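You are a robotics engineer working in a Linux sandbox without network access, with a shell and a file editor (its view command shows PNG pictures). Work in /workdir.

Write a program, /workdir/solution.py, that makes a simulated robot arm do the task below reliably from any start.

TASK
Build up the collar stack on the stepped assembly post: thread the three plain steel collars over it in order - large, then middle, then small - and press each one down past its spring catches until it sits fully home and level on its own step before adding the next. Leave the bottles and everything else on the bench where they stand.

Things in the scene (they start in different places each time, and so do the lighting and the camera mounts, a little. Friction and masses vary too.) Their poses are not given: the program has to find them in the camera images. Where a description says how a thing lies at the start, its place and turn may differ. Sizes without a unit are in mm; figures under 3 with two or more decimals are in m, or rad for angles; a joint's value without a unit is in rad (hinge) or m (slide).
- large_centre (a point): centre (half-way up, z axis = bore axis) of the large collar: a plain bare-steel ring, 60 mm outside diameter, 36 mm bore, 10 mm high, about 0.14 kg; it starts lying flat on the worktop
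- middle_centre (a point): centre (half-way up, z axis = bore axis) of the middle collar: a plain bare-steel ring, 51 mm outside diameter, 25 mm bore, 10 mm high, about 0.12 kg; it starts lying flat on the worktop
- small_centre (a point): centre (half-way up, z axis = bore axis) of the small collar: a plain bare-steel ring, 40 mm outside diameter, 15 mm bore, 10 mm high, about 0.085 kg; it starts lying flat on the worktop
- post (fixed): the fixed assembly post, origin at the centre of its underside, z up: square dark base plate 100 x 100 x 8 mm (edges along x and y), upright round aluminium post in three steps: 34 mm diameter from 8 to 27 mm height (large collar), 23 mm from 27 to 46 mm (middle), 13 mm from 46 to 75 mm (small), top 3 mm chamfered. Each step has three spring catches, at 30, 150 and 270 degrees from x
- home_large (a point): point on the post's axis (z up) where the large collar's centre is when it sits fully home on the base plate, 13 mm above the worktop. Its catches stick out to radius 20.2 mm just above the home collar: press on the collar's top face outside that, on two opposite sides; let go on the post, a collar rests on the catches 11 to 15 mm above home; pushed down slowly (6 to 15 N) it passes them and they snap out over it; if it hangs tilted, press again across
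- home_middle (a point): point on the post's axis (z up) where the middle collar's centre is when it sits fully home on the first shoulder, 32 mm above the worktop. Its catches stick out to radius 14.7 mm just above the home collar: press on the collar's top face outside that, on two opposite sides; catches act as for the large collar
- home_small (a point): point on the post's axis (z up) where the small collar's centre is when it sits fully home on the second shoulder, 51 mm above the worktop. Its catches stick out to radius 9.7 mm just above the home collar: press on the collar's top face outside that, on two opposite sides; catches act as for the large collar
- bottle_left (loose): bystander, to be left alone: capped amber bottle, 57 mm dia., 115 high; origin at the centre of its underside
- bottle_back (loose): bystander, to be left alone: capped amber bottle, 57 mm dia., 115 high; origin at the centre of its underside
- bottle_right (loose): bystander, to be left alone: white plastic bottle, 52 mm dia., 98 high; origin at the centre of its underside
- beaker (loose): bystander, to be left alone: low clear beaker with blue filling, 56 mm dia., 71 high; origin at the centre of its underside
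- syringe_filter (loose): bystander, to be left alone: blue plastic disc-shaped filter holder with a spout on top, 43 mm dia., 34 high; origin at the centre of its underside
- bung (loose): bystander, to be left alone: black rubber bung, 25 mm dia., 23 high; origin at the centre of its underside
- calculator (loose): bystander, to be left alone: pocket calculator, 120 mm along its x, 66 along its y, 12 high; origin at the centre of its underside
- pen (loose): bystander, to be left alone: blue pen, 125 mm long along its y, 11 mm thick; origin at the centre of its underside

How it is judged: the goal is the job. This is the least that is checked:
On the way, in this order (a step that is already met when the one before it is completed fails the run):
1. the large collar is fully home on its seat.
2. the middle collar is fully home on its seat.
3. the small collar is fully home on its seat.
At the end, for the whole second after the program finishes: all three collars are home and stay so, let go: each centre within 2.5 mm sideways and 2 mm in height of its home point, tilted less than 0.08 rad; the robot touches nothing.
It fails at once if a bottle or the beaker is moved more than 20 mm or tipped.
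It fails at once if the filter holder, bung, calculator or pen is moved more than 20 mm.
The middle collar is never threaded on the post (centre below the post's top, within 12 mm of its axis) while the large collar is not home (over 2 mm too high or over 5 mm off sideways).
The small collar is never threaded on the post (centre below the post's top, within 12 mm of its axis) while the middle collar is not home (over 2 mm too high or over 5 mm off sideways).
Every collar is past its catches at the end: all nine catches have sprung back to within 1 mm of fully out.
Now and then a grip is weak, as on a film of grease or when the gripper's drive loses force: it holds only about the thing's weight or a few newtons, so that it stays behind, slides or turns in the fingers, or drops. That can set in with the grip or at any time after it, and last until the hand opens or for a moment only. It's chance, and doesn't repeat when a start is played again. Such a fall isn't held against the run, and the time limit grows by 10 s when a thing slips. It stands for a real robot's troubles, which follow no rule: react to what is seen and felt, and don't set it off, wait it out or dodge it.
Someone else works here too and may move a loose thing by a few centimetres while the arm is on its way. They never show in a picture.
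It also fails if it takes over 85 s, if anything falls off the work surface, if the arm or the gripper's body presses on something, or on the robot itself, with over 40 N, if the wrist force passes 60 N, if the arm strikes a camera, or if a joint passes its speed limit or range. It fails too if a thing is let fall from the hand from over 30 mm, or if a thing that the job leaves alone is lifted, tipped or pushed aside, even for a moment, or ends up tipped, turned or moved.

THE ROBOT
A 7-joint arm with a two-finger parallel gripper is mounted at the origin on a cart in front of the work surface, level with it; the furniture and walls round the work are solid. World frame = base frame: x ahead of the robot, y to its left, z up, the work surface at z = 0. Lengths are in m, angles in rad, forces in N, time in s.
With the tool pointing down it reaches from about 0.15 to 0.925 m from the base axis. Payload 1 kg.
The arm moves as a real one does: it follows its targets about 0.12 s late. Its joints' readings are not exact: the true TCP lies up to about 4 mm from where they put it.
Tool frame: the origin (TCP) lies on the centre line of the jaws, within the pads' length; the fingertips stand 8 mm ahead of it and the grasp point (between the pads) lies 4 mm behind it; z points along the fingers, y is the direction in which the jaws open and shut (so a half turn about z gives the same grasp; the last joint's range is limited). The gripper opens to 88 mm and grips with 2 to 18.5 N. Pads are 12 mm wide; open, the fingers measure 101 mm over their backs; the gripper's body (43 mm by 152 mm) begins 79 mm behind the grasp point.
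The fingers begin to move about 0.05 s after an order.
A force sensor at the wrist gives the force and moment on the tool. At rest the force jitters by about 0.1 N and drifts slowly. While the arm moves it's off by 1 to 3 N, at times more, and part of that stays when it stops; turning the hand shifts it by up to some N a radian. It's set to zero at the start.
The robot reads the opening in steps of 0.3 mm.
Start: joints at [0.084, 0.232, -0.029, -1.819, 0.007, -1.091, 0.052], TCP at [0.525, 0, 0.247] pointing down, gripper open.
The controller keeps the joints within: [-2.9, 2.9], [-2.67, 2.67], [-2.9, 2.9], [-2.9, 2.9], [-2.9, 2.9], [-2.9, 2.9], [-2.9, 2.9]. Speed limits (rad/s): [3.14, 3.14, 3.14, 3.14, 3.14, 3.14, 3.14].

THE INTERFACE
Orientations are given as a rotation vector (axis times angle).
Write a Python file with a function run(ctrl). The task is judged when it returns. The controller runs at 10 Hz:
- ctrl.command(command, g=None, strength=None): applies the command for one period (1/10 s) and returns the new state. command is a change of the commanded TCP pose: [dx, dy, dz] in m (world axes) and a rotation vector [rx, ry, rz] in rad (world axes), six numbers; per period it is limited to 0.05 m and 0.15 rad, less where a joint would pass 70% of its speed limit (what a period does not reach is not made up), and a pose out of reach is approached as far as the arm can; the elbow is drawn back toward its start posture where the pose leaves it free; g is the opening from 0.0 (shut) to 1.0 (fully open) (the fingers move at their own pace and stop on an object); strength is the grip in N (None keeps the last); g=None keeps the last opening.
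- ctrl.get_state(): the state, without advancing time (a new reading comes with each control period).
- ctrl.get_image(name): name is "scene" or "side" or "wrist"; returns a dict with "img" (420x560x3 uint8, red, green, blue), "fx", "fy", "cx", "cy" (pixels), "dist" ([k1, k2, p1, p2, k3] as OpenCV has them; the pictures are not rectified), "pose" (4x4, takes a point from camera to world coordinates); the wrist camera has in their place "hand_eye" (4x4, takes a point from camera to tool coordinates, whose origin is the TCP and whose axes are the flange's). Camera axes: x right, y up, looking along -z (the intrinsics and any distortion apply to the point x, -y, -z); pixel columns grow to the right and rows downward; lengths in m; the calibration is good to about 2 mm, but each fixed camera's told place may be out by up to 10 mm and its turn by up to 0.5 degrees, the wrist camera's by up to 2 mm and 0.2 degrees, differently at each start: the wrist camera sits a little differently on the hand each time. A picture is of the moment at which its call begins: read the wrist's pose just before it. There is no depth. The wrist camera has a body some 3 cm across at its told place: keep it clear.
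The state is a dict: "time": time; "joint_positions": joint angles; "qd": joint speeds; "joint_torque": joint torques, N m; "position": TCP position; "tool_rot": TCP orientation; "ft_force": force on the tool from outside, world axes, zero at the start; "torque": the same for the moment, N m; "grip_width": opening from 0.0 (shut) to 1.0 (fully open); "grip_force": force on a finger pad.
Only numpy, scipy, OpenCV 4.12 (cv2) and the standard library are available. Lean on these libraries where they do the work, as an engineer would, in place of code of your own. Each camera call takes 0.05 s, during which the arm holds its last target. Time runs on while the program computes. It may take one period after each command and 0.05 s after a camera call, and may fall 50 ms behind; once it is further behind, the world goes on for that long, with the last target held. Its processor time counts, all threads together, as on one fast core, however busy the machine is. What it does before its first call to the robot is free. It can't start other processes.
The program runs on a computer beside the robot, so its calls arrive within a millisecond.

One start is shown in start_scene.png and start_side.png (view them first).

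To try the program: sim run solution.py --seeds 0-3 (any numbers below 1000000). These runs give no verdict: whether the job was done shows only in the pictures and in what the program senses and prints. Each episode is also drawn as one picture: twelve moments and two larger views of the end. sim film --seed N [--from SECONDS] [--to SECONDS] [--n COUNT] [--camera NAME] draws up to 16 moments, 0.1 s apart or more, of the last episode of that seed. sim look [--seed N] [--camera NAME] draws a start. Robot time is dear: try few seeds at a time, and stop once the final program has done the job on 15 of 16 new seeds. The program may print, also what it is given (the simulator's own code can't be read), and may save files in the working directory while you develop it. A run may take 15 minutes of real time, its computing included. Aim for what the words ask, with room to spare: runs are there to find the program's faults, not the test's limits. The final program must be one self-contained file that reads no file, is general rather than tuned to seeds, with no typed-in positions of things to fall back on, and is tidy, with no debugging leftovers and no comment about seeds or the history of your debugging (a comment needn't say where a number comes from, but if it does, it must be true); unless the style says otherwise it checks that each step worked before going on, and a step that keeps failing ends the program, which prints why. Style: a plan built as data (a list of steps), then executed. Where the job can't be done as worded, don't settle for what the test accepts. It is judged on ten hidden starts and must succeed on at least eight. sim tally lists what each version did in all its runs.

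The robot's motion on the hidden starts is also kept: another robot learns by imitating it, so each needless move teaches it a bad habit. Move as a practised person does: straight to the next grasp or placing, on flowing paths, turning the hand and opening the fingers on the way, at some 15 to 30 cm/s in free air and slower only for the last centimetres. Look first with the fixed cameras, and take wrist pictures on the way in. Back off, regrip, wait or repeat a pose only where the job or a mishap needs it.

View /workdir/start_scene.png

View /workdir/start_side.png

```bash
cd /workdir; ls -la; sim --help; sim run --help; sim look --help; sim film --help; nproc; python3 -V
```

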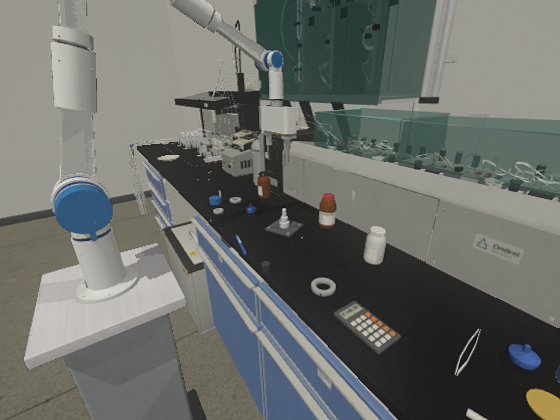

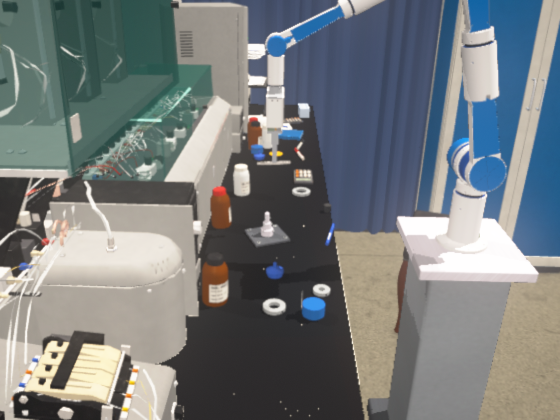

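```text
total 612
drwxr-xr-x  3 agent agent   4096 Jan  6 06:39 .
drwxr-xr-x 23 root  root    4096 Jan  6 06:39 ..
drwxr-xr-x  2 agent agent   4096 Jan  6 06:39 pics
-rw-r--r--  1 agent agent 332142 Jan  1  1970 start_scene.png
-rw-r--r--  1 agent agent 275941 Jan  1  1970 start_side.png
usage: sim [-h] {run,look,film,tally} ...

positional arguments:
  {run,look,film,tally}

options:
  -h, --help            show this help message and exit
usage: sim run [-h] [--seeds SEEDS] [--film] program

positional arguments:
  program

options:
  -h, --help     show this help message and exit
  --seeds SEEDS
  --film
usage: sim look [-h] [--seed SEED] [--camera CAMERA]

options:
  -h, --help       show this help message and exit
  --seed SEED
  --camera CAMERA
usage: sim film [-h] [--seed SEED] [--from START] [--to STOP] [--n N]
                [--camera CAMERA]

options:
  -h, --help       show this help message and exit
  --seed SEED
  --from START
  --to STOP
  --n N
  --camera CAMERA
4
Python 3.13.15
```

```bash
cd /workdir; mkdir -p d; cat > probe.py <<'E'
import numpy as np, cv2, pickle, os, time
def run(ctrl):
    s=ctrl.get_state(); print(s)
    o={'state':s}
    for n in ('scene','side','wrist'):
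        im=ctrl.get_image(n); o[n]=im
        print(n,{k:v for k,v in im.items() if k!='img'})
    pickle.dump(o,open('/workdir/d/p_%d.pkl'%(time.time()*1000),'wb'))
E
sim run probe.py --seeds 0-1; ls d pics; python3 -c "import cv2,scipy,matplotlib"
```

```text
seed 0: ran (1.45 s)
  peaks (forces smoothed over 0.04 s; joint_speed as a share of its limit): {'wrist_N': 0.0, 'joint_speed': 0.0}
  printed:
    {'time': 0.0, 'joint_positions': array([ 0.08349474,  0.23216056, -0.02862177, -1.82031221,  0.0075929 ,
           -1.09080272,  0.05210973]), 'qd': array([-0.00133202, -0.00055837, -0.00101645,  0.00038019,  0.0004419 ,
            0.00144172,  0.00034157]), 'joint_torque': array([ -0.02859325, -10.88492255,  -0.35596495,   5.82036864,
            -0.2250236 ,   0.01885395,   0.02764248]), 'position': array([5.24571731e-01, 6.92864188e-05, 2.45782458e-01]), 'tool_rot': array([-3.14152930e+00, -2.18987166e-05,  2.48999516e-03]), 'ft_force': array([0., 0., 0.]), 'torque': array([-0.00330733, -0.0021393 , -0.00497474]), 'grip_force': 0.0, 'grip_width': 1.0014185201997277}
    scene {'fx': 281.33061508304735, 'fy': 281.33061508304735, 'cx': 279.948095141465, 'cy': 208.69919273903926, 'dist': array([0.01204029, 0.        , 0.        , 0.        , 0.        ]), 'pose': array([[ 0.85151603,  0.23588234, -0.4682734 ,  0.07468749],
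           [-0.52332605,  0.32714194, -0.78683416, -0.76858363],
           [-0.03240841,  0.91506157,  0.40200998,  0.43789262],
           [ 0.        ,  0.        ,  0.        ,  1.        ]])}
    side {'fx': 519.7490124534173, 'fy': 519.7490124534173, 'cx': 272.7917806143259, 'cy': 206.0233841259713, 'dist': array([-0.03805241,  0.        ,  0.        ,  0.        ,  0.        ]), 'pose': array([[-0.99933405,  0.00603888, -0.03598605,  0.46153008],
           [-0.03519015, -0.42030648,  0.90669957,  1.29634079],
           [-0.00964972,  0.90736211,  0.42023908,  0.67454559],
           [ 0.        ,  0.        ,  0.        ,  1.        ]])}
    wrist {'fx': 405.3947190431076, 'fy': 405.3947190431076, 'cx': 272.54237528459583, 'cy': 208.26240407490786, 'dist': array([-0.0683591,  0.       ,  0.       ,  0.       ,  0.       ]), 'hand_eye': array([[ 3.64974576e-04,  9.54372543e-01,  2.98618344e-01,
             7.94079284e-02],
           [ 9.99999931e-01, -3.67732274e-04, -4.69527919e-05,
            -2.06795481e-02],
           [ 6.50011474e-05,  2.98618340e-01, -9.54372612e-01,
            -1.39469125e-01],
           [ 0.00000000e+00,  0.00000000e+00,  0.00000000e+00,
             1.00000000e+00]])}
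seed 1: ran (1.45 s)
  peaks (forces smoothed over 0.04 s; joint_speed as a share of its limit): {'wrist_N': 0.0, 'joint_speed': 0.0}
  printed:
    {'time': 0.0, 'joint_positions': array([ 0.08350097,  0.23216627, -0.02863046, -1.82031842,  0.00759466,
           -1.09078624,  0.05209741]), 'qd': array([-1.14475730e-03, -8.27845524e-05,  1.42680502e-03,  1.48804996e-03,
            6.02653891e-04,  4.69665726e-04,  7.08459856e-04]), 'joint_torque': array([ -0.02456238, -10.85492908,  -0.34154599,   5.85607251,
            -0.19830579,   0.03037355,   0.02717286]), 'position': array([5.24572772e-01, 6.85993549e-05, 2.45777108e-01]), 'tool_rot': array([-3.14152969e+00, -3.64036237e-05,  2.48267103e-03]), 'ft_force': array([0., 0., 0.]), 'torque': array([ 0.00490913, -0.01123185,  0.00332306]), 'grip_force': 0.0, 'grip_width': 1.0014185201997277}
    scene {'fx': 281.33061508304735, 'fy': 281.33061508304735, 'cx': 279.948095141465, 'cy': 208.69919273903926, 'dist': array([0.01204029, 0.        , 0.        , 0.        , 0.        ]), 'pose': array([[ 0.85104339,  0.21431018, -0.47937073,  0.09258905],
           [-0.52508712,  0.34221851, -0.77921114, -0.7490304 ],
           [-0.00294335,  0.91485389,  0.40377432,  0.43673092],
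           [ 0.        ,  0.        ,  0.        ,  1.        ]])}
    side {'fx': 519.7490124534173, 'fy': 519.7490124534173, 'cx': 272.7917806143259, 'cy': 206.0233841259713, 'dist': array([-0.03805241,  0.        ,  0.        ,  0.        ,  0.        ]), 'pose': array([[-0.99979222,  0.00303928, -0.02015624,  0.47922398],
           [-0.01948278, -0.43326165,  0.90105758,  1.30091659],
           [-0.00599436,  0.90126306,  0.43323084,  0.69822886],
           [ 0.        ,  0.        ,  0.        ,  1.        ]])}
    wrist {'fx': 405.3947190431076, 'fy': 405.3947190431076, 'cx': 272.54237528459583, 'cy': 208.26240407490786, 'dist': array([-0.0683591,  0.       ,  0.       ,  0.       ,  0.       ]), 'hand_eye': array([[ 3.64974576e-04,  9.54372543e-01,  2.98618344e-01,
             7.94078362e-02],
           [ 9.99999931e-01, -3.67732274e-04, -4.69527919e-05,
            -2.06796216e-02],
           [ 6.50011474e-05,  2.98618340e-01, -9.54372612e-01,
            -1.39467248e-01],
           [ 0.00000000e+00,  0.00000000e+00,  0.00000000e+00,
             1.00000000e+00]])}
2 run
d:
p_1799217650741.pkl
p_1799217651611.pkl

pics:
Traceback (most recent call last):
  File "<string>", line 1, in <module>
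    import cv2,scipy,matplotlib
ModuleNotFoundError: No module named 'matplotlib'
```

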